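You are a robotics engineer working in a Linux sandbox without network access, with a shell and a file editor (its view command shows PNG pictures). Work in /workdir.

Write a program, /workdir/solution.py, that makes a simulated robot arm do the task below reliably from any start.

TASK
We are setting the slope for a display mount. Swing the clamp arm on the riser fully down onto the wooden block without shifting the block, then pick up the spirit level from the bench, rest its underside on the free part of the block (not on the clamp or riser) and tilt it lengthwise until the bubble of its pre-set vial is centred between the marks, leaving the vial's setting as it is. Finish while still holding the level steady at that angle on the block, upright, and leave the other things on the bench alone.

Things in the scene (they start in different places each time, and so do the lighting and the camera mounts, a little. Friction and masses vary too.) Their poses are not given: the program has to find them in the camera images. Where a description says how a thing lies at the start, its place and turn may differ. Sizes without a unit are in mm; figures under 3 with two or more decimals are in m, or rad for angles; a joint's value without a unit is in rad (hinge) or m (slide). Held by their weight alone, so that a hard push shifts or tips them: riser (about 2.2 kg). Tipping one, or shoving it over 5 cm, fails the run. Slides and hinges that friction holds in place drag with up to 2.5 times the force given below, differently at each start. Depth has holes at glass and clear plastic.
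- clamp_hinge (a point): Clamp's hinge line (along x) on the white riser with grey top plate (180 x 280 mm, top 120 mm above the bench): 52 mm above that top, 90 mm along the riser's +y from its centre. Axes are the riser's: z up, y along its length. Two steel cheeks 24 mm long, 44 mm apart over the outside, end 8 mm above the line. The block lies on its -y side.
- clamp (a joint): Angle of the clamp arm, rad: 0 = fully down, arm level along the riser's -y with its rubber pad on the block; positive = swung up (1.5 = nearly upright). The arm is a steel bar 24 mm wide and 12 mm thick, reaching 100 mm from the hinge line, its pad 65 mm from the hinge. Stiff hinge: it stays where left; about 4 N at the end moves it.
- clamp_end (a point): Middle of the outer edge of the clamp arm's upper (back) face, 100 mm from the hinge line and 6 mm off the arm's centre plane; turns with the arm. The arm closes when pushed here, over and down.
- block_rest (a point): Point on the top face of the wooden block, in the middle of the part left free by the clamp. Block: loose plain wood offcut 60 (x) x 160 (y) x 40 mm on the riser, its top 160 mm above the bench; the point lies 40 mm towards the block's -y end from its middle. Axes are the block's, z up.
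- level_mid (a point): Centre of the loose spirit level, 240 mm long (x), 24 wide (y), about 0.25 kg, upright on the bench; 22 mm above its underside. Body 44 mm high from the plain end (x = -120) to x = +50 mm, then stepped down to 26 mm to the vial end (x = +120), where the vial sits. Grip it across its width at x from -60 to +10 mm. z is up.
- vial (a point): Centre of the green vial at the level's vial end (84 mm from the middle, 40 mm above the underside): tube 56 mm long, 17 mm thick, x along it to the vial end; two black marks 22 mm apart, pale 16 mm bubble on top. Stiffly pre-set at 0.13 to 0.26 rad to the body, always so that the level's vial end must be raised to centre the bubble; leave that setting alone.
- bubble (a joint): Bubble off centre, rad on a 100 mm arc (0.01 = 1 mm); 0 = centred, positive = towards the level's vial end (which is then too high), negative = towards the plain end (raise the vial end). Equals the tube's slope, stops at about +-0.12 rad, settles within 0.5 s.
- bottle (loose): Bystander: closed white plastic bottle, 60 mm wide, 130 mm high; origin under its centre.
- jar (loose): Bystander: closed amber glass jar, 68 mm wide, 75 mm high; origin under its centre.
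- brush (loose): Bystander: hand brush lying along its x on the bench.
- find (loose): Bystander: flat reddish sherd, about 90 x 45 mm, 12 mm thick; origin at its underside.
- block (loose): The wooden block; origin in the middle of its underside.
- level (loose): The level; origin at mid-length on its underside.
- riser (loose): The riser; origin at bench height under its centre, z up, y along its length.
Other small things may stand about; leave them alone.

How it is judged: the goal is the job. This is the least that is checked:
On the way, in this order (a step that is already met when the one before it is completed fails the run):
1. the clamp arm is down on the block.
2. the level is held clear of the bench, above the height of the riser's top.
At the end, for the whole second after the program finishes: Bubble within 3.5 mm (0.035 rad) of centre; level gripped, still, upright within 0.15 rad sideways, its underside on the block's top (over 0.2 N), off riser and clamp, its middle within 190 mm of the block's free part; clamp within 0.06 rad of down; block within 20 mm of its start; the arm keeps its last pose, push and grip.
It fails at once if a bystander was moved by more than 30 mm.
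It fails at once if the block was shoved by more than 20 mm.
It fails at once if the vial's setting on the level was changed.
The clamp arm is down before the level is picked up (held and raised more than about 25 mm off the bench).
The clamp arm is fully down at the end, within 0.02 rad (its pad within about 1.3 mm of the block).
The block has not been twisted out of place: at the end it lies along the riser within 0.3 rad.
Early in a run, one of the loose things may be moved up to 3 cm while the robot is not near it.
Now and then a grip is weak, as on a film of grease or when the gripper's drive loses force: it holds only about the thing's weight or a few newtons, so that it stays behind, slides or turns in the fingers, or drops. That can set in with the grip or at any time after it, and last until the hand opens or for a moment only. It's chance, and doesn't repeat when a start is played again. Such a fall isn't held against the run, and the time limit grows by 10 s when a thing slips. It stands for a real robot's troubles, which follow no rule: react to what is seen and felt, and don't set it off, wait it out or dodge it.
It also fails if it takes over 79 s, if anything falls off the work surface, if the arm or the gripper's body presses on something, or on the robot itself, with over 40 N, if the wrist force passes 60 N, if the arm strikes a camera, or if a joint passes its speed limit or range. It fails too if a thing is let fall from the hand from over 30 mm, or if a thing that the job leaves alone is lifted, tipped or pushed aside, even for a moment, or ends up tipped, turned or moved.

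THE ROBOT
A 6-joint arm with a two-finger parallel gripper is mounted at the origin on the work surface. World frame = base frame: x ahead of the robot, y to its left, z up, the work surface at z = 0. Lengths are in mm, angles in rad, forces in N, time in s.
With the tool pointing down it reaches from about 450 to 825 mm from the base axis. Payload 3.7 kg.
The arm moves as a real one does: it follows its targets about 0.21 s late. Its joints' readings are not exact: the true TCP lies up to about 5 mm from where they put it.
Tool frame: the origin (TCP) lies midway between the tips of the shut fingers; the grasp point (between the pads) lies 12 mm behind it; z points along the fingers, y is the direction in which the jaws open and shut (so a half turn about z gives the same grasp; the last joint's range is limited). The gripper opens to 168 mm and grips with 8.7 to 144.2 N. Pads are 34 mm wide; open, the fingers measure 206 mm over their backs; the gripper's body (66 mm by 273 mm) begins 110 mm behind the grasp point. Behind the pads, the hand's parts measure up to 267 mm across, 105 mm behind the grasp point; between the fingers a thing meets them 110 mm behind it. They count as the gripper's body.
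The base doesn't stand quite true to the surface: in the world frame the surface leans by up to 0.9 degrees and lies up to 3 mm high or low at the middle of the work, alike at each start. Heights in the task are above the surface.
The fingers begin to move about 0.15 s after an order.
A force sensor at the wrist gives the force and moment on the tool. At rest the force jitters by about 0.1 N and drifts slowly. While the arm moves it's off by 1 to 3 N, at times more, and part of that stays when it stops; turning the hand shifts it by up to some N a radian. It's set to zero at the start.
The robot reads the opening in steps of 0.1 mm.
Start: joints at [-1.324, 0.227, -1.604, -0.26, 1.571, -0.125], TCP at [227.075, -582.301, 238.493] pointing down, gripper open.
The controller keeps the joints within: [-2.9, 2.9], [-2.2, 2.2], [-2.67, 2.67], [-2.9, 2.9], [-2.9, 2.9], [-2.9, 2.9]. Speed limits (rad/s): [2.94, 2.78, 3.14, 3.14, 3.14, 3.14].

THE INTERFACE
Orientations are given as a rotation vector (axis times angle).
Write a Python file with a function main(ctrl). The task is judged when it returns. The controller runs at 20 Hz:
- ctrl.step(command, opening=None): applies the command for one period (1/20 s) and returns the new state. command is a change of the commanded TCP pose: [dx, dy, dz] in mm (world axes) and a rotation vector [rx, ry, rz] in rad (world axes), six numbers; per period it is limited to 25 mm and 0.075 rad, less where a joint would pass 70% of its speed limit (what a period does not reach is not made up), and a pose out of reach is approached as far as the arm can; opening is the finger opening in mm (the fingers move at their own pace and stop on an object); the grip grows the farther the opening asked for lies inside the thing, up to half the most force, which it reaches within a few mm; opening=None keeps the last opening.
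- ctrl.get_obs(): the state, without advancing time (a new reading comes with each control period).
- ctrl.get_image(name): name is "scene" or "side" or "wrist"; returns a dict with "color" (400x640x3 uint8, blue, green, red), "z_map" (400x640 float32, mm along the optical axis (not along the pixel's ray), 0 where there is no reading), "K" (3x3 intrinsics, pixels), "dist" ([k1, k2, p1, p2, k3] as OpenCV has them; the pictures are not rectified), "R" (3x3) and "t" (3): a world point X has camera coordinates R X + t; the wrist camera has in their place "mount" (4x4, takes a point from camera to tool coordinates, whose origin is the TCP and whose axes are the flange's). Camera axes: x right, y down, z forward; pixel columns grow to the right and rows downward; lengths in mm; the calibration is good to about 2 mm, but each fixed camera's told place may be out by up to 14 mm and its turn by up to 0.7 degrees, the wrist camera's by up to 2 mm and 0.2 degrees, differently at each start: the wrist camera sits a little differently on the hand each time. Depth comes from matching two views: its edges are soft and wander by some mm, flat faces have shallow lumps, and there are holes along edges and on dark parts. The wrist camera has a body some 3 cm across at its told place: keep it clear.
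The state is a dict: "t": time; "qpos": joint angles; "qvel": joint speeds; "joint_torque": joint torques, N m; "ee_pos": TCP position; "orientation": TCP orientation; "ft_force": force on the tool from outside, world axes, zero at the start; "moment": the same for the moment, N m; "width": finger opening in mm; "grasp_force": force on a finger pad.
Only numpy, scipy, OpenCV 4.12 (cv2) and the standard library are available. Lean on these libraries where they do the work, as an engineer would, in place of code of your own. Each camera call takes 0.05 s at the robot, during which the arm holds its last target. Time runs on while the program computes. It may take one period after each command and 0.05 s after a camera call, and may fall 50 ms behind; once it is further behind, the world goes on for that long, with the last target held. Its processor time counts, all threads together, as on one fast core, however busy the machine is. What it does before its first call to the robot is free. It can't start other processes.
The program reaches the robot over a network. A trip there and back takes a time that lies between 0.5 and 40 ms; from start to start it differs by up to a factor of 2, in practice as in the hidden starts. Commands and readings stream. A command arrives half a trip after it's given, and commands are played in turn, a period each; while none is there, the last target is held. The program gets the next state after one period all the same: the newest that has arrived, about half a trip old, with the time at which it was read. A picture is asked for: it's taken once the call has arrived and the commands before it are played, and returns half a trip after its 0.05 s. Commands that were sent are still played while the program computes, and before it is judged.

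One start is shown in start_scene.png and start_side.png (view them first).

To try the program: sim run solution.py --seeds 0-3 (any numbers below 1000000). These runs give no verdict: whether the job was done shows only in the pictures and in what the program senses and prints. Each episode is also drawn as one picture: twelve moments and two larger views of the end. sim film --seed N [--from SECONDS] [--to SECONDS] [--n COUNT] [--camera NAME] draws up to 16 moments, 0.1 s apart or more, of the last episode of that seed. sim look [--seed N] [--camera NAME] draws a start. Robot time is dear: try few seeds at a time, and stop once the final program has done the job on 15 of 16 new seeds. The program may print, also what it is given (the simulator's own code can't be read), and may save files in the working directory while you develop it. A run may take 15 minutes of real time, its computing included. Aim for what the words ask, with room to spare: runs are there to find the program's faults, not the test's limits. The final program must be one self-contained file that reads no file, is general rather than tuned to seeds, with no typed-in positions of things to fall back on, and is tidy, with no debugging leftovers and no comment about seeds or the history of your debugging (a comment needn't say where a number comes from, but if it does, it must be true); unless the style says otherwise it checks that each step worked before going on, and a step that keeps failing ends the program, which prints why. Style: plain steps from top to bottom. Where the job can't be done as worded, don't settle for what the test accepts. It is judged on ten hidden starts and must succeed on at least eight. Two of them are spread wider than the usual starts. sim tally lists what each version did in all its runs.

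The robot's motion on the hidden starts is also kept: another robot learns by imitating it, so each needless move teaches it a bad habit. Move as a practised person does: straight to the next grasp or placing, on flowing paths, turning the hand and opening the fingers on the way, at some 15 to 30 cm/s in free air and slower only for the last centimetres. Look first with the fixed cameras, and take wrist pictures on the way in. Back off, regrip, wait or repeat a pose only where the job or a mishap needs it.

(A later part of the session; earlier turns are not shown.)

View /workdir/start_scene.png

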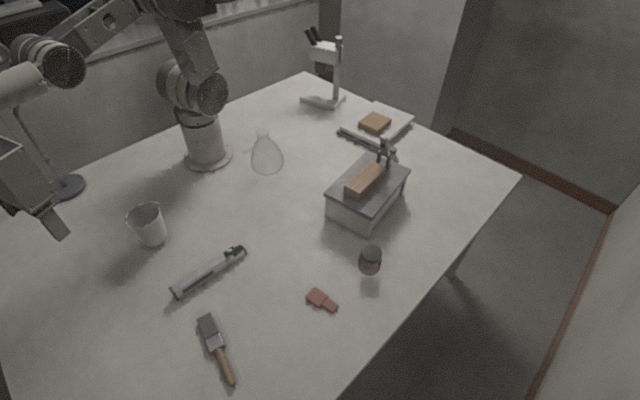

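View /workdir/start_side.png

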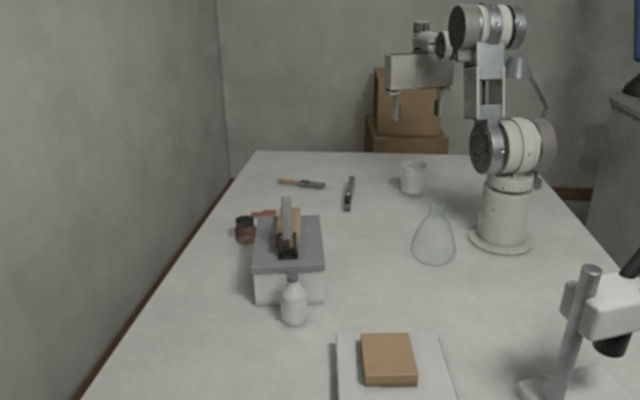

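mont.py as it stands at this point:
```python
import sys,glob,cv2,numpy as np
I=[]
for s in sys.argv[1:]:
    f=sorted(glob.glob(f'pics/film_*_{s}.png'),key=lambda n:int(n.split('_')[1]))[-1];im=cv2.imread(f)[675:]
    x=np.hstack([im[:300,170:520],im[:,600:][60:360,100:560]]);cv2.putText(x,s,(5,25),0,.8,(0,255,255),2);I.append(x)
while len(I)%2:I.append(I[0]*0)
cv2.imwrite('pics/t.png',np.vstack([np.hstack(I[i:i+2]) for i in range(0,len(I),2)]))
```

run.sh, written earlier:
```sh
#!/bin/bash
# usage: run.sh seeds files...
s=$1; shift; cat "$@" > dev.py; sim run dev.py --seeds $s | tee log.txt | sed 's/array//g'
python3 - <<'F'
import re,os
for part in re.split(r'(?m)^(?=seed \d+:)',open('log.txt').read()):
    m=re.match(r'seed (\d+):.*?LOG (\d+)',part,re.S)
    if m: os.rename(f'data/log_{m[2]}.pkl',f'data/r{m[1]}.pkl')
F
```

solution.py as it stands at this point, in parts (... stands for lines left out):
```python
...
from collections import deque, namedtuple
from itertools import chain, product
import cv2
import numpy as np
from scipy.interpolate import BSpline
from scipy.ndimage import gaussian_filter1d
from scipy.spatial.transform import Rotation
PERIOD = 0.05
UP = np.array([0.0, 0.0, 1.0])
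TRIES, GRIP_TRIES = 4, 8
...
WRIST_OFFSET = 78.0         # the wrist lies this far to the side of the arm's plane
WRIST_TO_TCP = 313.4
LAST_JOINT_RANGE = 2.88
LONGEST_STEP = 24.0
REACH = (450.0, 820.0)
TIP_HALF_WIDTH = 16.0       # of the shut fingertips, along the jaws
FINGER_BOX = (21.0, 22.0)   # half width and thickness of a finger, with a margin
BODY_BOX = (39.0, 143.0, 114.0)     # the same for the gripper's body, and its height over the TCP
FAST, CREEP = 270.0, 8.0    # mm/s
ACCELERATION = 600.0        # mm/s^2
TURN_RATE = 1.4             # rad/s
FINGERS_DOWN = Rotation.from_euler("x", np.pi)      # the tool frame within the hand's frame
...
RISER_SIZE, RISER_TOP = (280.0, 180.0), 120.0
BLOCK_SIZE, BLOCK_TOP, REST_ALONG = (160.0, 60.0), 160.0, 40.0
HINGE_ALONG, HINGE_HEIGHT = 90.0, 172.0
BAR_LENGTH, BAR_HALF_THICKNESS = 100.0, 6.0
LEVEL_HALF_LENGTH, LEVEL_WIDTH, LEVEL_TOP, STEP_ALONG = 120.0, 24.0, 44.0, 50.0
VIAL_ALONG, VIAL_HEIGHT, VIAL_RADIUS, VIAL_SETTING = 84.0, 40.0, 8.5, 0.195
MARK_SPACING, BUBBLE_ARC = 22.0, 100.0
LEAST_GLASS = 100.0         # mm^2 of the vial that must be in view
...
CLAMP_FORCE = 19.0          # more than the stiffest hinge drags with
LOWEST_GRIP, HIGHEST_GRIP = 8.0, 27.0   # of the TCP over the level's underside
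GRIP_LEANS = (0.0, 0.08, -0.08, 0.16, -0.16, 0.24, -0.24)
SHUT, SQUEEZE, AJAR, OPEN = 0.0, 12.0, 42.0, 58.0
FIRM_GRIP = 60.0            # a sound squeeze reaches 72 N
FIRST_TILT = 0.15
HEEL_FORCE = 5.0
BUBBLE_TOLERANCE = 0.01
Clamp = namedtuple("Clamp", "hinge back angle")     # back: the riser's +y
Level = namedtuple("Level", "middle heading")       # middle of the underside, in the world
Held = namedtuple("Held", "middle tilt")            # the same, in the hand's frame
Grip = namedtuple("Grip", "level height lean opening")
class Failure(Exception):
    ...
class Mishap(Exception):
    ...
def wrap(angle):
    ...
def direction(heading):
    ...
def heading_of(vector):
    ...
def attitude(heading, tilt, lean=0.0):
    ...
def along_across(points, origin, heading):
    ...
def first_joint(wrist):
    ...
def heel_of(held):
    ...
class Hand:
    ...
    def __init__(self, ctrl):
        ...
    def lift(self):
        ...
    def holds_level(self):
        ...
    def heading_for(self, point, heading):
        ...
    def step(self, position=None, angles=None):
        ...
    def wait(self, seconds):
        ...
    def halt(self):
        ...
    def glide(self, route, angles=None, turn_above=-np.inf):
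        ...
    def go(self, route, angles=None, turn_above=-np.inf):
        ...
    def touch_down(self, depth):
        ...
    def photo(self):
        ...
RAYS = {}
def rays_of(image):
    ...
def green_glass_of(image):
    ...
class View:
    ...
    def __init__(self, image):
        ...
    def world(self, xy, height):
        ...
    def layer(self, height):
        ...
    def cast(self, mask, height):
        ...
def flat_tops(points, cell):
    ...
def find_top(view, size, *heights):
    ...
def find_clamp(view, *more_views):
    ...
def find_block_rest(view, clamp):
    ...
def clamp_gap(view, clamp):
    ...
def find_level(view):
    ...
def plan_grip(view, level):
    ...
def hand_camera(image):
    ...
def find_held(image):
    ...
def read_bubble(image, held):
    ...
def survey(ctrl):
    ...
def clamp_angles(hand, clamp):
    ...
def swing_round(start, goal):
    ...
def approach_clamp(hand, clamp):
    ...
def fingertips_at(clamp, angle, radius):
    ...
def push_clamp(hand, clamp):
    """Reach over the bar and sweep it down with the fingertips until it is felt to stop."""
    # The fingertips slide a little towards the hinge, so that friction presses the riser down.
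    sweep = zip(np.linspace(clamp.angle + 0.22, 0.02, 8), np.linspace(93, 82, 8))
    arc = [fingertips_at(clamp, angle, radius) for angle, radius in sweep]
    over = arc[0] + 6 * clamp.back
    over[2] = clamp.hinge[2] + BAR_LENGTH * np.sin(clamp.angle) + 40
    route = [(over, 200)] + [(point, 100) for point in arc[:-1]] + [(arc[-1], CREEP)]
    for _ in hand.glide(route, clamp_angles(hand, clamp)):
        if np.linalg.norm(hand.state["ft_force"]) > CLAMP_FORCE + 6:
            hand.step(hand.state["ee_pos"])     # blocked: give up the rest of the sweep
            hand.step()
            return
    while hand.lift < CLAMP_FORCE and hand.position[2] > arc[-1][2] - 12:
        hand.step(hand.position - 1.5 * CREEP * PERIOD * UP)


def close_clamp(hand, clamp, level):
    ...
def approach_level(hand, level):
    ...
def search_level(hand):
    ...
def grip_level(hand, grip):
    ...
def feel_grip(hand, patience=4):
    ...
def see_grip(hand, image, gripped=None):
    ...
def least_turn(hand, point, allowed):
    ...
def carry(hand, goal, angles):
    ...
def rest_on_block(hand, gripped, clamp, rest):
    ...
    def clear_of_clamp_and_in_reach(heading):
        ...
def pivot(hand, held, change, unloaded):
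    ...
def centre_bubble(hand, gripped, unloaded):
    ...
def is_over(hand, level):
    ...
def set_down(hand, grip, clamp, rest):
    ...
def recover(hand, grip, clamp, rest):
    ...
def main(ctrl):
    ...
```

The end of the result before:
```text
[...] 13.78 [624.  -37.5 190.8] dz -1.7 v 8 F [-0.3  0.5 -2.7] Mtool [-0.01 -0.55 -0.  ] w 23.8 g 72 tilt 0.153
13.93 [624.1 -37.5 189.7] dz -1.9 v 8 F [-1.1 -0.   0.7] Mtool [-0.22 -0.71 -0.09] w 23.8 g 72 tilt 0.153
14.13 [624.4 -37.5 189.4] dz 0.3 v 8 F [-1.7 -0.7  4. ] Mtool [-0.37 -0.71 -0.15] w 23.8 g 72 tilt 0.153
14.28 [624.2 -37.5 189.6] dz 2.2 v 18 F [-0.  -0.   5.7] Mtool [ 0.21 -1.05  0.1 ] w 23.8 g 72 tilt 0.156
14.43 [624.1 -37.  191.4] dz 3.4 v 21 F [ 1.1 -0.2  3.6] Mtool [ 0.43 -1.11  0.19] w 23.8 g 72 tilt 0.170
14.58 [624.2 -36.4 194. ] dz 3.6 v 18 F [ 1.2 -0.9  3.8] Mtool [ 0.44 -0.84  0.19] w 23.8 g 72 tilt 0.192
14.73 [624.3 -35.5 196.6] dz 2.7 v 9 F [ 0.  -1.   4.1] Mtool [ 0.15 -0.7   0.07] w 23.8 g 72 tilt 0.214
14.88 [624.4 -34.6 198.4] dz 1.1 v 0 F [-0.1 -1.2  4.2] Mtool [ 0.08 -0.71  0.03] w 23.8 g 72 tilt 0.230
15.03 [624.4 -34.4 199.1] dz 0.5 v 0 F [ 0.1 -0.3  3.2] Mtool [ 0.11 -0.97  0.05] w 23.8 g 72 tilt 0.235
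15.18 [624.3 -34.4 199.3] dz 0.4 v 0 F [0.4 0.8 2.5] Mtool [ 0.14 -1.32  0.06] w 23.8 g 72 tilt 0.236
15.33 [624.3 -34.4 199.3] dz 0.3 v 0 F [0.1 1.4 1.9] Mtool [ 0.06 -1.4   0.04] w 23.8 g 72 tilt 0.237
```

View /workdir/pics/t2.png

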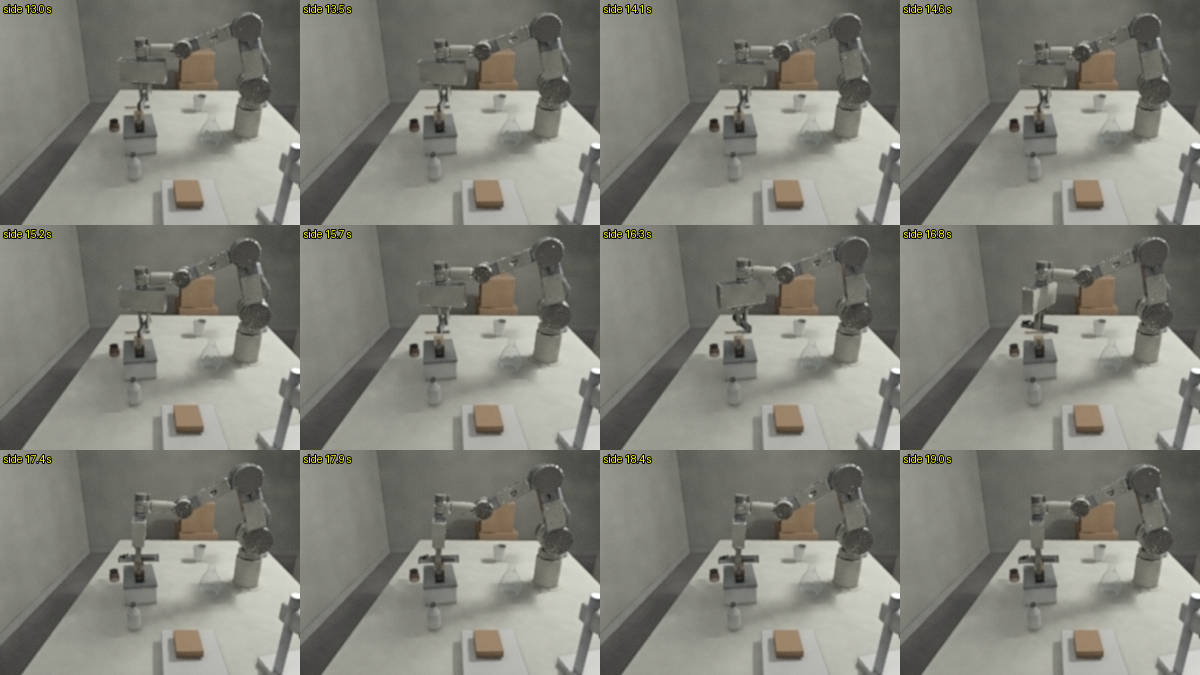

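```bash
cd /workdir; sim run solution.py --seeds 208-215 | grep -v drawn; python3 mont.py 208 209 210 211 212 213 214 215
```

View /workdir/pics/t.png

```text
seed 208: ran (18.94 s, 0.1 s of it while the program computed)
  peaks (forces smoothed over 0.04 s; joint_speed as a share of its limit): {'wrist_N': 26.43, 'joint_speed': 0.33}
  printed:
    done: bubble -0.1 mm off centre, tilt 0.168 rad, 5.8 N on the block
seed 209: ran (16.74 s, 0.05 s of it while the program computed)
  peaks (forces smoothed over 0.04 s; joint_speed as a share of its limit): {'wrist_N': 25.64, 'joint_speed': 0.54}
  printed:
    done: bubble -0.6 mm off centre, tilt 0.170 rad, 5.4 N on the block
seed 210: ran (18.37 s, 0.07 s of it while the program computed)
  peaks (forces smoothed over 0.04 s; joint_speed as a share of its limit): {'wrist_N': 27.35, 'joint_speed': 0.39}
  printed:
    done: bubble -0.1 mm off centre, tilt 0.243 rad, 3.2 N on the block
seed 211: ran (16.89 s, 0.15 s of it while the program computed)
  peaks (forces smoothed over 0.04 s; joint_speed as a share of its limit): {'wrist_N': 33.67, 'joint_speed': 0.52}
  printed:
    done: bubble -0.5 mm off centre, tilt 0.222 rad, 5.0 N on the block
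seed 212: ran (17.94 s)
  peaks (forces smoothed over 0.04 s; joint_speed as a share of its limit): {'wrist_N': 29.73, 'joint_speed': 0.35}
  printed:
    done: bubble -0.7 mm off centre, tilt 0.199 rad, 4.3 N on the block
seed 213: ran (17.0 s, 0.08 s of it while the program computed)
  peaks (forces smoothed over 0.04 s; joint_speed as a share of its limit): {'wrist_N': 30.34, 'joint_speed': 0.41}
  printed:
    done: bubble -0.2 mm off centre, tilt 0.181 rad, 6.0 N on the block
seed 214: ran (16.74 s, 0.06 s of it while the program computed)
  peaks (forces smoothed over 0.04 s; joint_speed as a share of its limit): {'wrist_N': 29.22, 'joint_speed': 0.27}
  printed:
    done: bubble -0.8 mm off centre, tilt 0.215 rad, 4.8 N on the block
seed 215: ran (17.92 s, 0.12 s of it while the program computed)
  peaks (forces smoothed over 0.04 s; joint_speed as a share of its limit): {'wrist_N': 28.84, 'joint_speed': 0.25}
  printed:
    done: bubble -0.9 mm off centre, tilt 0.203 rad, 4.8 N on the block
8 run
```

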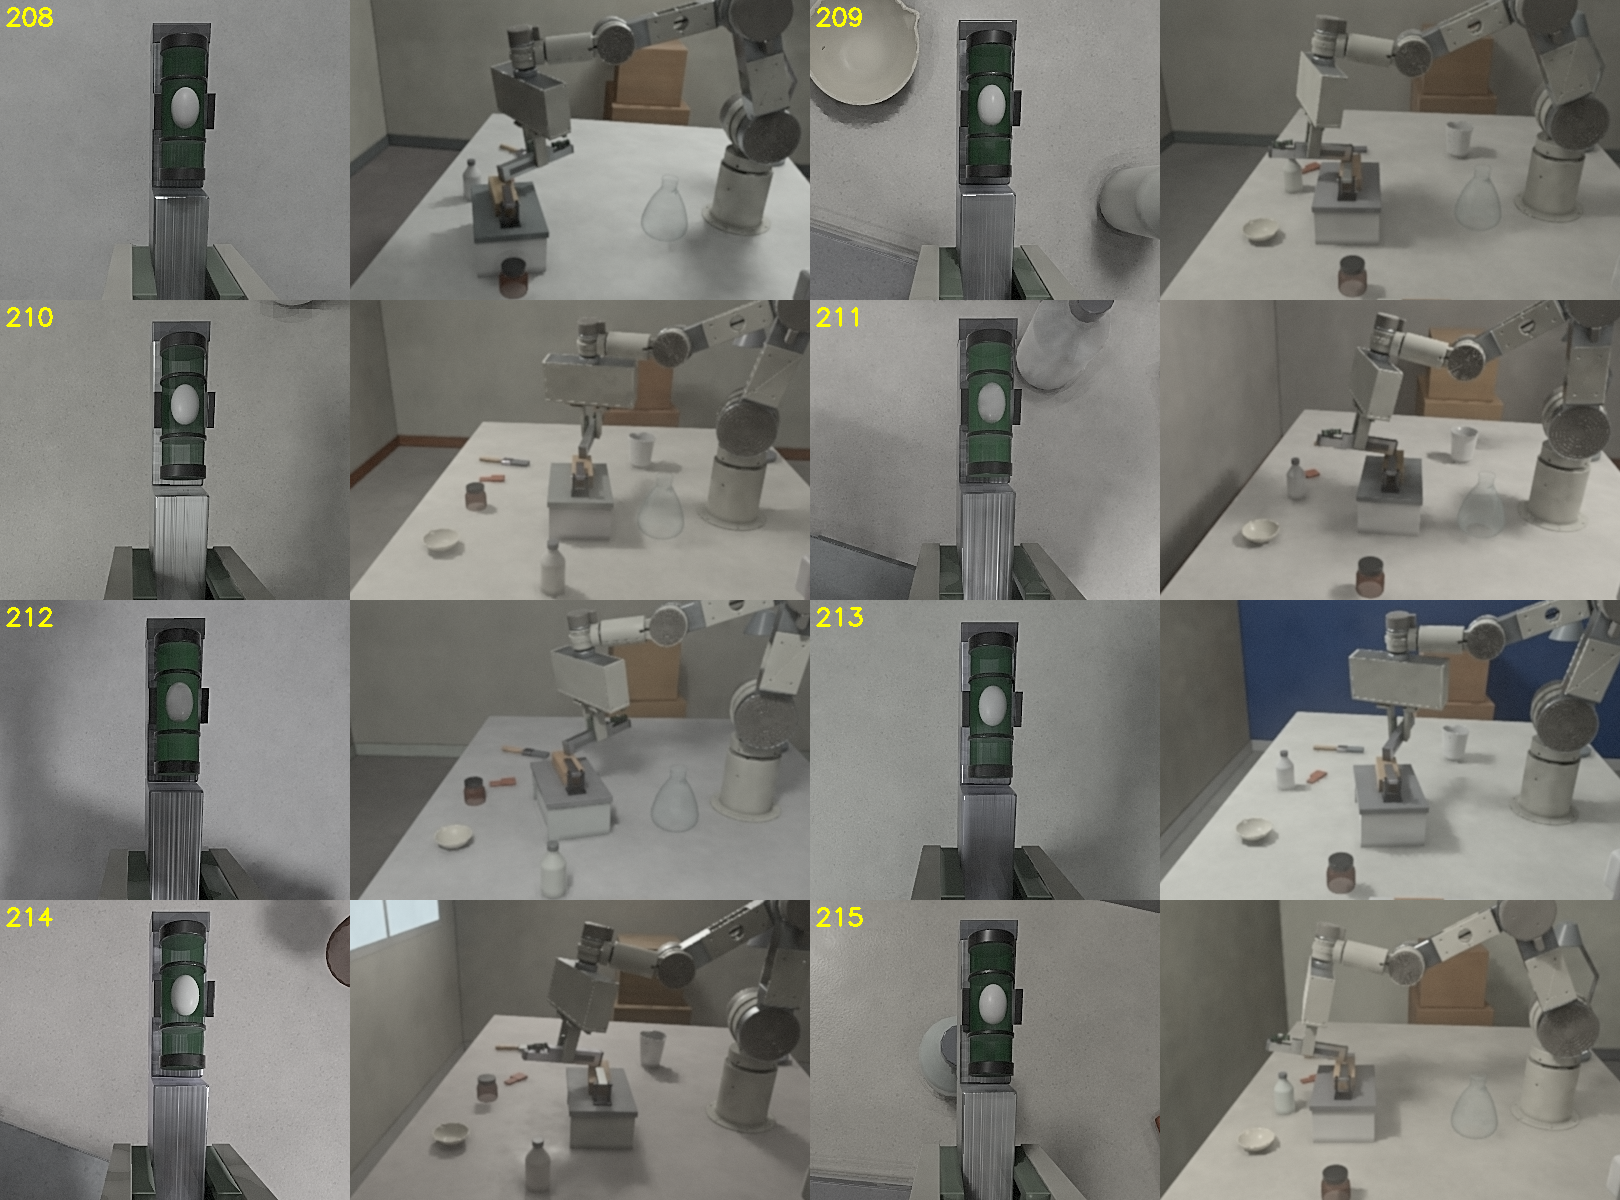

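```bash
cd /workdir; python3 - <<'E'
import glob,cv2,numpy as np
I=[]
for s in range(200,216):
    f=sorted(glob.glob(f'pics/film_*_{s}.png'),key=lambda n:int(n.split('_')[1]))[0];im=cv2.imread(f)
    a=cv2.cvtColor(im[:225,:300],cv2.COLOR_BGR2GRAY);b=cv2.cvtColor(im[450:675,900:1200],cv2.COLOR_BGR2GRAY)
    I.append(cv2.resize(np.dstack([b,b,a])[40:,40:270],None,fx=2,fy=2,interpolation=cv2.INTER_CUBIC))
cv2.imwrite('pics/t.png',np.vstack([np.hstack(I[i:i+4]) for i in range(0,16,4)]))
E
md5sum solution.py; grep -n -i -E "seed|debug|open\(|pickle" solution.py; sim tally solution.py | tail -25; mkdir -p dev; mv base.py cap.py dev.py ex1.py harness.py inj*.py mont.py p0.py prev.py run.sh show.py steps1.py t?.py u.py v.py log.txt dev/; ls
```

View /workdir/pics/t.png

```text
fd7d24dc19a9c292bc534e6156e3abe4  solution.py
versions 1-4: 14 runs
version 5, dev.py: 1 runs, on seeds 1; peak wrist force 29 N, highest fall 0 mm, largest shift of a thing to be left alone 2 mm
version 6, dev.py: 4 runs, on seeds 0,2,5,8; peak wrist force 30 N, highest fall 0 mm, largest shift of a thing to be left alone 2 mm
version 7, dev.py: 4 runs, on seeds 0,2,5,8; peak wrist force 30 N, highest fall 0 mm, largest shift of a thing to be left alone 2 mm
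version 8, dev.py: 8 runs, on seeds 20-27; peak wrist force 31 N, highest fall 0 mm, largest shift of a thing to be left alone 2 mm
version 9, dev.py: 3 runs, on seeds 20,24,26; peak wrist force 30 N, highest fall 0 mm, largest shift of a thing to be left alone 3 mm
version 10, dev.py: 6 runs, on seeds 20,22-25,27; peak wrist force 31 N, highest fall 182 mm, largest shift of a thing to be left alone 214 mm
version 11, dev.py: 1 runs, on seeds 0; peak wrist force 30 N, highest fall 0 mm, largest shift of a thing to be left alone 2 mm
version 12, dev.py: 4 runs, on seeds 1,8,20,27; peak wrist force 30 N, highest fall 160 mm, largest shift of a thing to be left alone 55 mm
version 13, solution.py: 8 runs, on seeds 100-107; peak wrist force 28 N, highest fall 0 mm, largest shift of a thing to be left alone 4 mm
version 14, dev.py: 2 runs, on seeds 105,107; peak wrist force 23 N, highest fall 0 mm, largest shift of a thing to be left alone 1 mm
version 15, solution.py as it stands: 17 runs, on seeds 107,200-215; peak wrist force 34 N, highest fall 0 mm, largest shift of a thing to be left alone 2 mm
version 16, dev.py: 1 runs, on seeds 203; peak wrist force 27 N, highest fall 0 mm, largest shift of a thing to be left alone 2 mm
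data
dev
pics
solution.py
start_scene.png
start_side.png
```

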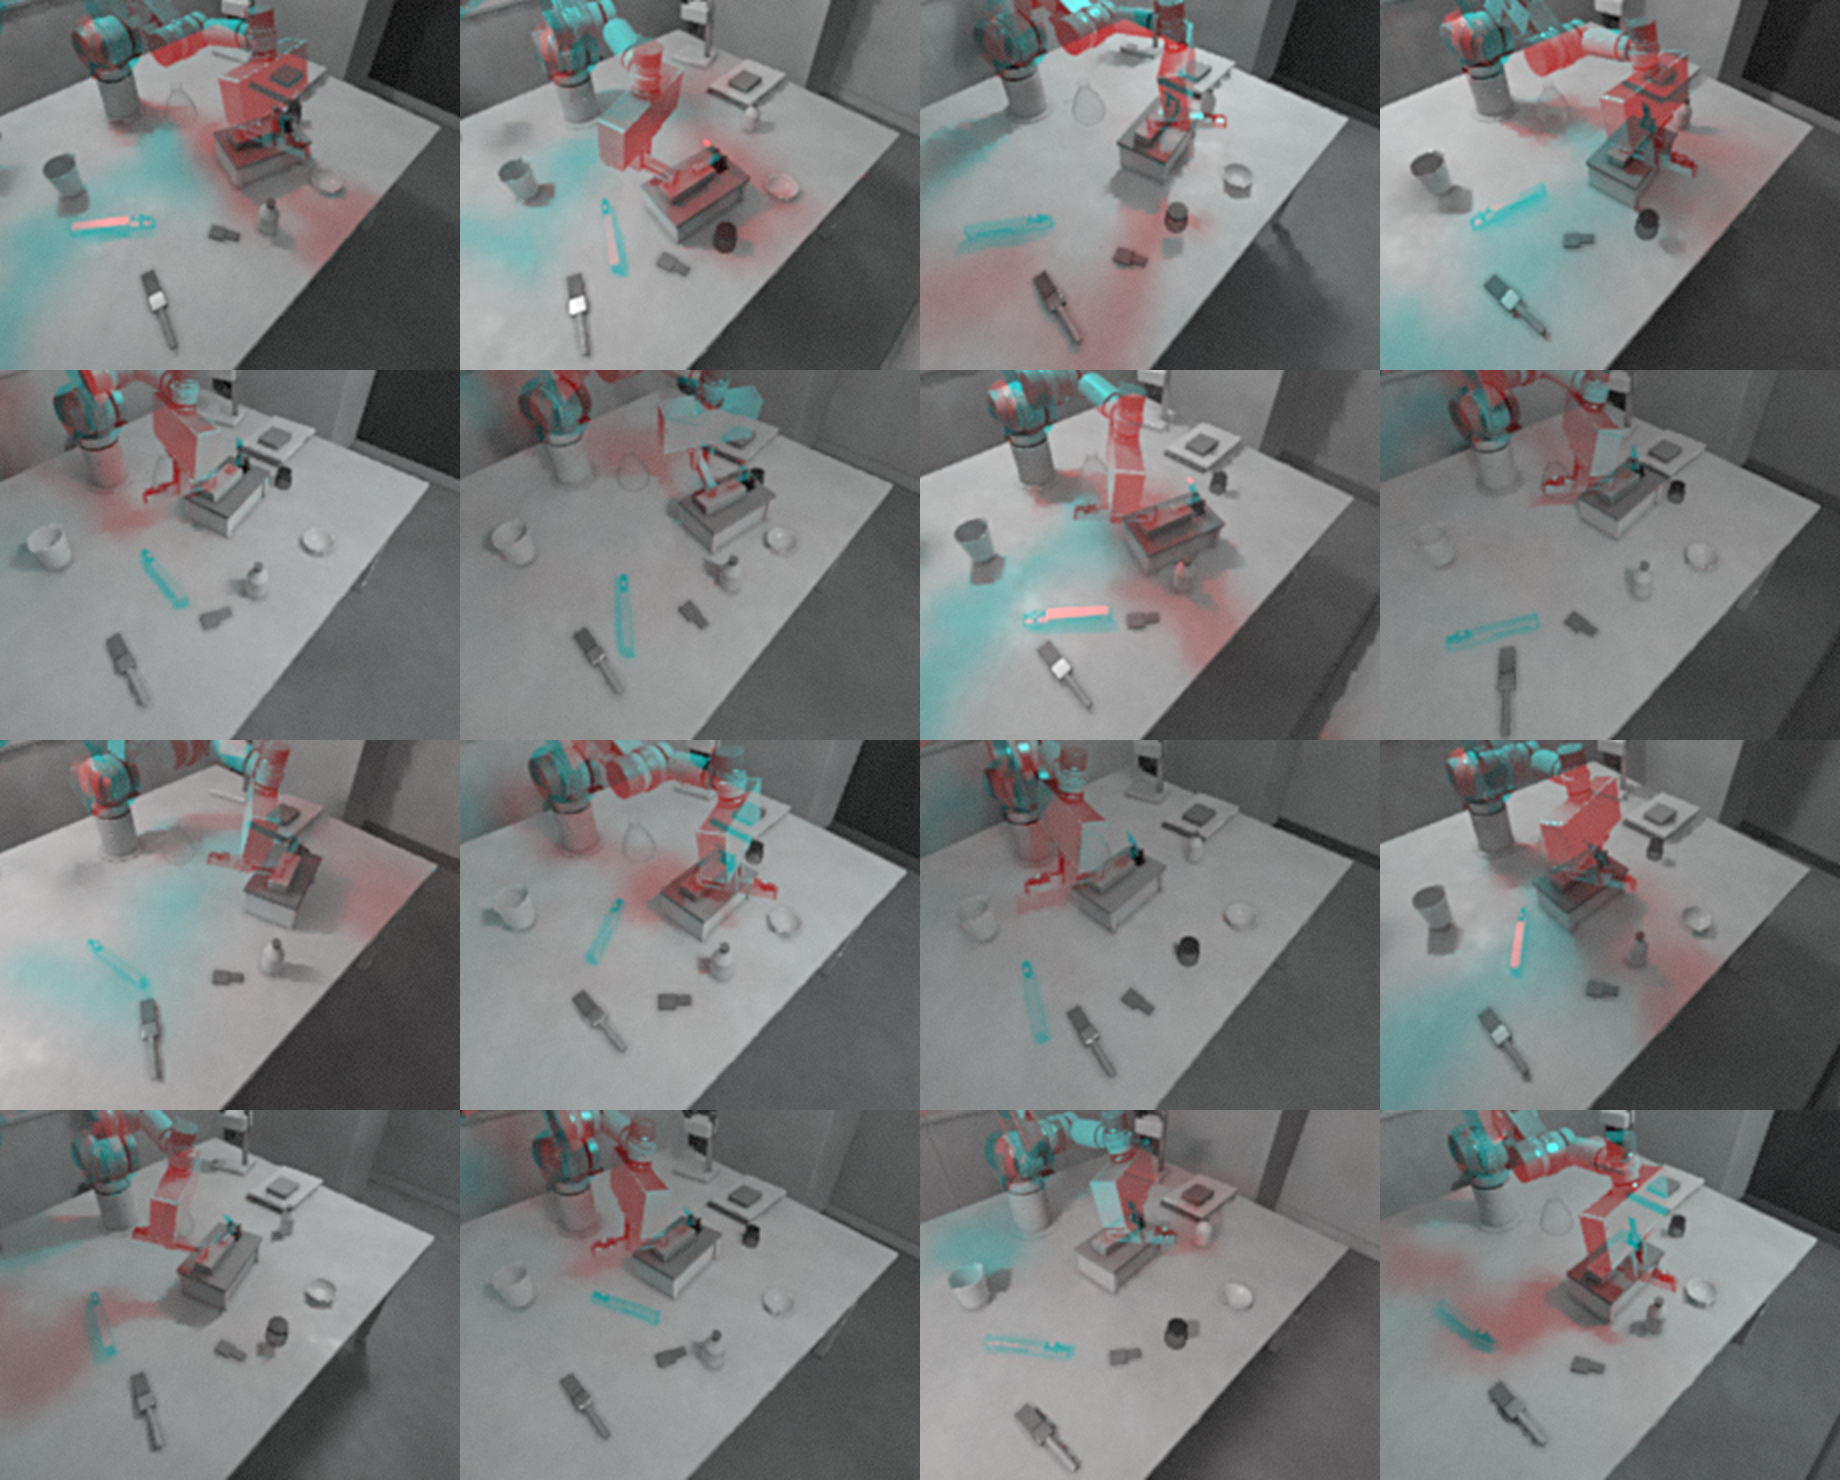

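```bash
cd /workdir; sim tally dev/cap.py | head -8; echo; sim tally dev/ex1.py | head -6; echo; sim tally | head -6; python3 - <<'E'
import pickle,numpy as np,glob,sys
sys.path.insert(0,'/workdir')
from solution import *
np.set_printoptions(precision=1,suppress=True,legacy='1.25')
for n in sorted(glob.glob('data/r*.pkl')):
  log,pics=pickle.load(open(n,'rb'))
  W=[im for k,t,im in pics if k=='wrist' and 'tool' in im]
  a,b=View(W[0]),View(W[1]);c=find_clamp(a);r=[]
  for v in (a,b):
    P=v.layer(120);al,ac=along_across(P,c.hinge,heading_of(c.back));k=np.abs(ac)<80
    B=v.layer(160);bl,bc=along_across(B,c.hinge,heading_of(c.back))
    r.append(np.r_[np.percentile(al[k],[.3,99.7]),np.percentile(bl[np.abs(bc)<30],.5)])
  print(n,'plate ends / block end, after - before:',r[1]-r[0])
E
```

```text
versions 1-4: 14 runs
version 5, dev.py: 1 runs, on seeds 1; peak wrist force 29 N, highest fall 0 mm, largest shift of a thing to be left alone 2 mm
version 6, dev.py: 4 runs, on seeds 0,2,5,8; peak wrist force 30 N, highest fall 0 mm, largest shift of a thing to be left alone 2 mm
version 7, dev.py: 4 runs, on seeds 0,2,5,8; peak wrist force 30 N, highest fall 0 mm, largest shift of a thing to be left alone 2 mm
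version 8, dev.py: 8 runs, on seeds 20-27; peak wrist force 31 N, highest fall 0 mm, largest shift of a thing to be left alone 2 mm
version 9, dev.py: 3 runs, on seeds 20,24,26; peak wrist force 30 N, highest fall 0 mm, largest shift of a thing to be left alone 3 mm
version 10, dev.py: 6 runs, on seeds 20,22-25,27; peak wrist force 31 N, highest fall 182 mm, largest shift of a thing to be left alone 214 mm
version 11, dev.py: 1 runs, on seeds 0; peak wrist force 30 N, highest fall 0 mm, largest shift of a thing to be left alone 2 mm

versions 1-4: 14 runs
version 5, dev.py: 1 runs, on seeds 1; peak wrist force 29 N, highest fall 0 mm, largest shift of a thing to be left alone 2 mm
version 6, dev.py: 4 runs, on seeds 0,2,5,8; peak wrist force 30 N, highest fall 0 mm, largest shift of a thing to be left alone 2 mm
version 7, dev.py: 4 runs, on seeds 0,2,5,8; peak wrist force 30 N, highest fall 0 mm, largest shift of a thing to be left alone 2 mm
version 8, dev.py: 8 runs, on seeds 20-27; peak wrist force 31 N, highest fall 0 mm, largest shift of a thing to be left alone 2 mm
version 9, dev.py: 3 runs, on seeds 20,24,26; peak wrist force 30 N, highest fall 0 mm, largest shift of a thing to be left alone 3 mm

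versions 1-4: 14 runs
version 5, dev.py: 1 runs, on seeds 1; peak wrist force 29 N, highest fall 0 mm, largest shift of a thing to be left alone 2 mm
version 6, dev.py: 4 runs, on seeds 0,2,5,8; peak wrist force 30 N, highest fall 0 mm, largest shift of a thing to be left alone 2 mm
version 7, dev.py: 4 runs, on seeds 0,2,5,8; peak wrist force 30 N, highest fall 0 mm, largest shift of a thing to be left alone 2 mm
version 8, dev.py: 8 runs, on seeds 20-27; peak wrist force 31 N, highest fall 0 mm, largest shift of a thing to be left alone 2 mm
version 9, dev.py: 3 runs, on seeds 20,24,26; peak wrist force 30 N, highest fall 0 mm, largest shift of a thing to be left alone 3 mm
data/r0.pkl plate ends / block end, after - before: [0.1 1.1 1.3]
data/r1.pkl plate ends / block end, after - before: [ 0.2 -1.1 -0.4]
data/r105.pkl plate ends / block end, after - before: [-0.3 -1.  -1.9]
data/r107.pkl plate ends / block end, after - before: [-1.2 -0.6 -1.8]
data/r2.pkl plate ends / block end, after - before: [-1.2 -0.8 -1.4]
data/r20.pkl plate ends / block end, after - before: [  2.  133.9   1.7]
data/r203.pkl plate ends / block end, after - before: [-0.5 -0.4  0.7]
data/r21.pkl plate ends / block end, after - before: [-0.8 -0.3 -1. ]
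data/r22.pkl plate ends / block end, after - before: [0.2 0.3 0.2]
data/r23.pkl plate ends / block end, after - before: [0.6 0.9 0.8]
data/r24.pkl plate ends / block end, after - before: [-0.   0.4  0.4]
data/r25.pkl plate ends / block end, after - before: [-0.2  0.3 -0.8]
data/r26.pkl plate ends / block end, after - before: [1.8 1.7 2.6]
data/r27.pkl plate ends / block end, after - before: [-1.  -0.3  0.1]
data/r4.pkl plate ends / block end, after - before: [7.4 6.2 6.6]
data/r5.pkl plate ends / block end, after - before: [0.6 2.6 0.7]
data/r8.pkl plate ends / block end, after - before: [-0.9  0.2 -1.6]
```

```bash
cd /workdir; cat > idle.py <<'E'
def main(ctrl):
    for _ in range(310):
        ctrl.step([0]*6)
E
sim run idle.py --seeds 203 | head -2; sim tally | tail -3; mv idle.py dev/; rm -rf __pycache__; md5sum solution.py
```

```text
seed 203: ran (16.8 s)
  peaks (forces smoothed over 0.04 s; joint_speed as a share of its limit): {'wrist_N': 0.03, 'joint_speed': 0.0}
version 15, solution.py as it stands: 17 runs, on seeds 107,200-215; peak wrist force 34 N, highest fall 0 mm, largest shift of a thing to be left alone 2 mm
version 16, dev.py: 1 runs, on seeds 203; peak wrist force 27 N, highest fall 0 mm, largest shift of a thing to be left alone 2 mm
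version 17, idle.py: 1 runs, on seeds 203; peak wrist force 0 N, highest fall 0 mm, largest shift of a thing to be left alone 0 mm
fd7d24dc19a9c292bc534e6156e3abe4  solution.py
```

```bash
cd /workdir; cp dev/run.sh .; cat > dev/track.py <<'E'


def main(ctrl):
    hand = Hand(ctrl)
    clamp, level = survey(ctrl)
    st=hand.step; n=[0]
    def step(*a,**k):
        st(*a,**k); n[0]+=1
        if n[0]%6==0 and n[0]>60: ctrl.get_image('scene'); ctrl.get_image('side')
    hand.step=step
    close_clamp(hand, clamp, level)
    hand.step=st
    hand.go([(hand.position+[-60,-200,30],0)]);hand.wait(.3)
    ctrl.get_image('scene'); ctrl.get_image('side')
E
./run.sh 203 solution.py dev/track.py dev/harness.py | head -3; cat > dev/tr.py <<'E'
import pickle,cv2,numpy as np,sys
sys.path.insert(0,'/workdir')
from solution import *
np.set_printoptions(precision=2,suppress=True,legacy='1.25',linewidth=200)
log,pics=pickle.load(open(f'data/r{sys.argv[1]}.pkl','rb'))
S=[(t,im) for n,t,im in pics if n=='scene'];v=View(S[0][1]);c=find_clamp(v);im=S[0][1]
ex=np.cross(c.back,UP)
def px(p): return cv2.projectPoints(np.array([p]),cv2.Rodrigues(im['R'])[0],im['t'],im['K'],im['dist'])[0].ravel()
pts={'plate-a':c.hinge-230*c.back-90*ex-52*UP,'plate-b':c.hinge-230*c.back+90*ex-52*UP,'block':c.hinge-201*c.back-12*UP}
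g=lambda i:cv2.GaussianBlur(cv2.cvtColor(i['color'],cv2.COLOR_BGR2GRAY),(0,0),1).astype(np.float32)
def grad(a):
    m=np.hypot(cv2.Sobel(a,5,1,0),cv2.Sobel(a,5,0,1));return m
for t,i in S[1:]:
    o=min(log,key=lambda l:abs(l[0]['t']-t))[0];r=[]
    for k,p in pts.items():
        u=px(p);J=np.c_[px(p+ex)-u,px(p+c.back)-u];a,b=u.astype(int);w=11
        W=np.eye(2,3,dtype=np.float32)
        try:
            _,W=cv2.findTransformECC(grad(g(im))[b-w:b+w,a-w:a+w],grad(g(i))[b-w:b+w,a-w:a+w],W,cv2.MOTION_TRANSLATION,(3,100,1e-6),None,1);r.append(np.linalg.solve(J,W[:,2]))
        except cv2.error:r.append(None)
    print('%.2f'%t,'z %.0f'%o['ee_pos'][2],'F(x,y,z)',np.array([o['ft_force']@ex,o['ft_force']@c.back,o['ft_force'][2]]).round(1),*r)
E
python3 dev/tr.py 203; sim tally | tail -1
```

```text
seed 203: ran (11.79 s, 0.13 s of it while the program computed)
  peaks (forces smoothed over 0.04 s; joint_speed as a share of its limit): {'wrist_N': 24.61, 'joint_speed': 0.17}
  printed:
3.60 z 312 F(x,y,z) [ 0.1 -0.5  1.3] [ 0.84 -0.48] [0.25 0.02] [-0.3   0.26]
4.06 z 312 F(x,y,z) [ 1.2 -2.3 -0.5] [ 0.81 -0.49] [ 0.31 -0.04] [0.03 0.23]
4.47 z 310 F(x,y,z) [ 0.7 -0.9 -0.1] [ 0.83 -0.44] [0.17 0.09] [-0.2   0.28]
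4.87 z 302 F(x,y,z) [ 0.2 -0.4  0.7] [ 0.92 -0.48] [ 0.19 -0.01] [-0.28  0.16]
5.28 z 276 F(x,y,z) [0. 0. 0.] [ 0.79 -0.43] [ 0.28 -0.04] [-0.08  0.24]
5.68 z 260 F(x,y,z) [-5.1  6.  11.4] [ 0.9  -0.74] [ 0.27 -0.24] [-0.21 -0.09]
6.09 z 244 F(x,y,z) [-5.4  1.5 13.3] [ 0.88 -0.59] [ 0.47 -0.4 ] [-0.19  0.01]
6.50 z 220 F(x,y,z) [-2.6 -5.1 13.5] [ 0.93 -0.61] [ 0.45 -0.42] [-0.06 -0.12]
6.90 z 194 F(x,y,z) [ 1.4 -7.5 10.4] [ 0.79 -0.09] [0.36 0.41] [-0.09  0.45]
7.31 z 185 F(x,y,z) [ 1.1 -8.1  9.7] [0.41 0.67] [-0.07  0.99] [-0.74  1.51]
7.72 z 183 F(x,y,z) [-7.  -6.1 22.7] [0.99 1.12] [0.19 1.07] [-0.43  1.81]
8.12 z 200 F(x,y,z) [ 0.8  0.8 -2. ] [0.53 1.47] [0.06 1.01] [-0.64  1.67]
8.53 z 255 F(x,y,z) [ 1.   1.7 -0.4] [0.68 1.45] [0.18 1.08] [-0.72  1.75]
10.39 z 307 F(x,y,z) [ 0.3 -0.5 -0.1] [0.93 1.22] [-0.06  1.34] [-0.62  1.66]
version 18, dev.py: 1 runs, on seeds 203; peak wrist force 25 N, highest fall 0 mm, largest shift of a thing to be left alone 1 mm
```

```bash
cd /workdir; cp solution.py dev/v15.py; python3 - <<'E'
s=open('solution.py').read()
a='''    # The fingertips slide a little towards the hinge, so that friction presses the riser down.
    sweep = zip(np.linspace(clamp.angle + 0.22, 0.02, 8), np.linspace(93, 82, 8))
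    arc = [fingertips_at(clamp, angle, radius) for angle, radius in sweep]
'''
b='''    # While the bar is steep the fingertips slide towards the hinge, so that friction presses the
    # riser down. Lower down that friction would drag the riser along, so they ease back instead.
    sweep = np.linspace(clamp.angle + 0.22, 0.02, 8)
    radii = np.interp(sweep, (0, 0.7, 1.6), (88, 86, 94))
    arc = [fingertips_at(clamp, angle, radius) for angle, radius in zip(sweep, radii)]
'''
assert a in s
open('solution.py','w').write(s.replace(a,b))
E
./run.sh 203,211,21 solution.py dev/track.py dev/harness.py | grep -e peaks -e gap; for s in 203 211 21; do python3 dev/tr.py $s | sed -n '1p;4,20p'; echo; done; sim tally | tail -1
```

```text
  peaks (forces smoothed over 0.04 s; joint_speed as a share of its limit): {'wrist_N': 25.08, 'joint_speed': 0.17}
     8.67 clamp_gap -0.0007
  peaks (forces smoothed over 0.04 s; joint_speed as a share of its limit): {'wrist_N': 25.53, 'joint_speed': 0.2}
     7.35 clamp_gap 0.0018
  peaks (forces smoothed over 0.04 s; joint_speed as a share of its limit): {'wrist_N': 25.83, 'joint_speed': 0.21}
     8.20 clamp_gap -0.0032
3.63 z 312 F(x,y,z) [ 0.   0.2 -0.6] [ 0.75 -0.39] [ 0.19 -0.  ] [-0.3   0.31]
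4.90 z 302 F(x,y,z) [-0.3 -0.7  0.7] [ 0.85 -0.55] [0.25 0.11] [-0.3   0.28]
5.31 z 275 F(x,y,z) [ 0.5  0.6 -0.2] [ 0.82 -0.39] [ 0.23 -0.06] [-0.14  0.18]
5.72 z 258 F(x,y,z) [-4.6  5.3 13. ] [ 0.94 -0.67] [ 0.4 -0.3] [-0.14 -0.07]
6.12 z 242 F(x,y,z) [-4.5  1.9 13.3] [ 0.9  -0.59] [ 0.35 -0.41] [ 0.01 -0.08]
6.53 z 218 F(x,y,z) [-2.3 -1.4 10.4] [ 0.97 -0.65] [ 0.43 -0.54] [-0.11 -0.14]
6.93 z 193 F(x,y,z) [0.9 1.9 8.2] [ 0.92 -0.6 ] [ 0.36 -0.46] [-0.11 -0.07]
7.34 z 185 F(x,y,z) [1.6 1.7 8.3] [ 0.95 -0.51] [ 0.36 -0.51] [ 0.17 -0.11]
7.75 z 183 F(x,y,z) [-8.9  1.  23.3] [ 1.63 -0.87] [ 0.72 -0.31] [ 0.17 -0.06]
8.16 z 200 F(x,y,z) [ 0.9  0.6 -1.9] [ 1.19 -0.76] [ 0.59 -0.66] [-0.07 -0.06]
8.57 z 255 F(x,y,z) [ 1.1  1.4 -0. ] [ 1.13 -0.7 ] [ 0.63 -0.57] [-0.02 -0.17]
10.43 z 307 F(x,y,z) [ 0.1 -0.5 -0.1] [ 1.5  -0.65] [ 0.34 -0.15] [ 0.14 -0.14]

3.73 z 303 F(x,y,z) [-0.7 -1.2  1.9] [ 3.42 -2.32] [ 0.46 -1.08] [-5.58  1.74]
4.95 z 239 F(x,y,z) [-6.5  0.7 12.4] [ 2.92 -2.67] [ 0.33 -1.23] [-8.34  1.66]
5.36 z 215 F(x,y,z) [-4.8  1.6  8.4] [ 2.36 -2.43] [ 0.54 -1.19] [-9.5   1.65]
5.77 z 191 F(x,y,z) [1.1 4.6 7. ] [ 1.38 -2.29] [ 0.88 -1.02] [-8.93  1.4 ]
6.17 z 184 F(x,y,z) [-0.9  3.6  7.6] [ 0.9  -1.94] [ 1.03 -0.93] [-7.04  1.49]
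6.58 z 183 F(x,y,z) [ 3.   2.3 10.3] [ 1.19 -2.28] [ 0.9  -1.04] [-7.28  1.69]
6.99 z 211 F(x,y,z) [-0.1 -0.1 -1.1] [ 1.3  -2.01] [ 0.92 -1.02] [-10.72   2.15]
9.10 z 309 F(x,y,z) [-0.1  0.4 -0.1] [ 1.95 -1.95] [ 0.92 -0.55] [-0.32  2.11]

3.63 z 323 F(x,y,z) [-0.2  0.6 -0.4] [-0.44  0.01] [ 0.54 -0.46] [0.57 0.01]
4.85 z 265 F(x,y,z) [1.2 7.3 3.5] [-1.03 -0.98] [ 0.96 -0.3 ] [-0.62 -0.26]
5.25 z 254 F(x,y,z) [-0.7  3.1 12.6] [-0.21 -3.2 ] [ 1.05 -2.49] [ 1.03 -2.65]
5.66 z 234 F(x,y,z) [-1.9 -1.9 13.3] [ 0.11 -2.32] [ 1.39 -2.55] [ 1.22 -2.44]
6.07 z 209 F(x,y,z) [-1.7 -3.  10.6] [ 0.17 -1.96] [ 1.48 -2.46] [ 1.47 -2.55]
6.47 z 189 F(x,y,z) [1.9 3.4 7.3] [ 0.45 -1.98] [ 1.15 -2.45] [ 1.48 -2.37]
6.88 z 184 F(x,y,z) [1.5 0.3 8.3] [ 0.58 -1.7 ] [ 1.16 -2.58] [ 1.43 -2.2 ]
7.28 z 182 F(x,y,z) [-7.1 -5.4 24.4] [ 0.68 -1.32] [ 1.15 -2.28] [ 1.34 -1.89]
7.68 z 200 F(x,y,z) [-0.7  0.6 -1.5] [ 0.41 -1.44] [ 1.55 -2.13] [ 1.75 -2.13]
8.09 z 255 F(x,y,z) [-0.9  0.5 -0.3] [ 0.76 -1.  ] [ 1.51 -2.16] [ 1.8  -1.36]
9.95 z 307 F(x,y,z) [ 0.   0.1 -0.3] [ 0.64 -2.04] [ 1.41 -1.73] [ 0.95 -2.22]

The program as it stands hasn't run.
```

```bash
cd /workdir; python3 - <<'E'
s=open('solution.py').read()
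a='''    radii = np.interp(sweep, (0, 0.7, 1.6), (88, 86, 94))
'''
b='''    radii = np.interp(sweep, (0, 0.7, 1.6), (85.5, 84, 88))
    radii += 28 * np.maximum(sweep - clamp.angle + 0.2, 0)      # come onto the bar from above
'''
assert a in s
open('solution.py','w').write(s.replace(a,b))
E
./run.sh 21,4 solution.py dev/track.py dev/harness.py | grep -e peaks -e gap; for s in 21 4; do python3 dev/tr.py $s | sed -n '1p;3,20p'; echo; done; sim tally dev.py | tail -3
```

```text
  peaks (forces smoothed over 0.04 s; joint_speed as a share of its limit): {'wrist_N': 25.89, 'joint_speed': 0.21}
     7.98 clamp_gap -0.0052
  peaks (forces smoothed over 0.04 s; joint_speed as a share of its limit): {'wrist_N': 26.54, 'joint_speed': 0.17}
     8.23 clamp_gap -0.0002
3.62 z 323 F(x,y,z) [-0.7  0.8 -0.1] [-0.4 -0.2] [ 0.55 -0.29] [0.75 0.03]
4.43 z 289 F(x,y,z) [-0.2  0.7  0.9] [-1.11 -2.12] [ 0.83 -0.25] [-0.74 -0.24]
4.84 z 266 F(x,y,z) [-0.5  6.  11.5] [-1.14 -0.71] [ 0.52 -0.37] [-0.59 -0.15]
5.24 z 251 F(x,y,z) [-0.5  3.  12.7] [-0.79 -1.03] [ 0.42 -0.44] [-0.17 -0.21]
5.65 z 230 F(x,y,z) [-2.3 -2.5 13.3] [-0.58  0.16] [ 0.38 -0.58] [ 0.34 -0.12]
6.06 z 205 F(x,y,z) [-1.1 -0.6  9.4] [-0.34  0.32] [ 0.7  -0.44] [ 0.66 -0.01]
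6.46 z 188 F(x,y,z) [1.4 5.3 7.2] [0.03 0.45] [ 0.55 -0.72] [0.89 0.02]
6.87 z 183 F(x,y,z) [1.3 1.9 8.3] [0.19 0.42] [ 0.72 -0.72] [1.13 0.04]
7.28 z 182 F(x,y,z) [0.1 1.3 0.4] [0.05 0.48] [ 1.09 -0.54] [1.08 0.26]
7.67 z 219 F(x,y,z) [-1.2  1.2 -1.4] [-0.43  0.52] [ 1.26 -0.51] [1.04 0.14]
9.73 z 307 F(x,y,z) [0.1 0.2 0.2] [ 0.26 -0.1 ] [0.74 0.01] [ 0.44 -0.01]

3.57 z 321 F(x,y,z) [-0.3 -0.7  0.9] [0.26 0.01] [-0.02  0.54] [0.4  0.09]
4.38 z 310 F(x,y,z) [1.1 0.2 0.9] [ 0.24 -0.17] [0.02 0.5 ] [ 0.25 -0.21]
4.78 z 285 F(x,y,z) [1.3 0.8 0.4] [0.35 0.02] [-0.04  0.57] [ 0.15 -0.11]
5.19 z 262 F(x,y,z) [-0.8  5.3 10.3] [0.22 0.15] [-0.1   0.55] [ 0.16 -0.03]
5.59 z 246 F(x,y,z) [ 0.   1.1 11.8] [ 0.39 -0.04] [-0.18  0.61] [ 0.32 -0.2 ]
6.00 z 224 F(x,y,z) [-1.1 -2.3 10.9] [ 0.24 -0.02] [-0.09  0.47] [ 0.39 -0.01]
6.41 z 200 F(x,y,z) [1.4 1.4 7.3] [ 0.43 -0.01] [-0.09  0.53] [ 0.28 -0.08]
6.81 z 185 F(x,y,z) [3.2 4.8 6.7] [ 0.23 -0.28] [-0.35  0.35] [ 0.33 -0.64]
7.22 z 182 F(x,y,z) [-8.8 -3.4 23.5] [ 0.17 -0.1 ] [-0.14  0.37] [ 0.47 -0.4 ]
7.62 z 185 F(x,y,z) [ 0.2 -0.2 -2.2] [ 0.44 -0.08] [0.2  0.39] [ 0.49 -0.28]
8.03 z 236 F(x,y,z) [-0.   1.6 -1.2] [ 0.69 -0.13] [0.37 0.4 ] [ 0.59 -0.17]
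9.98 z 305 F(x,y,z) [ 0.7 -0.2  0.1] [0.04 0.56] [0.37 0.43] [1.68 0.84]

version 18, dev.py: 1 runs, on seeds 203; peak wrist force 25 N, highest fall 0 mm, largest shift of a thing to be left alone 1 mm
version 19, dev.py: 3 runs, on seeds 21,203,211; peak wrist force 26 N, highest fall 0 mm, largest shift of a thing to be left alone 2 mm
version 20, dev.py as it stands: 2 runs, on seeds 4,21; peak wrist force 26 N, highest fall 0 mm, largest shift of a thing to be left alone 0 mm
```

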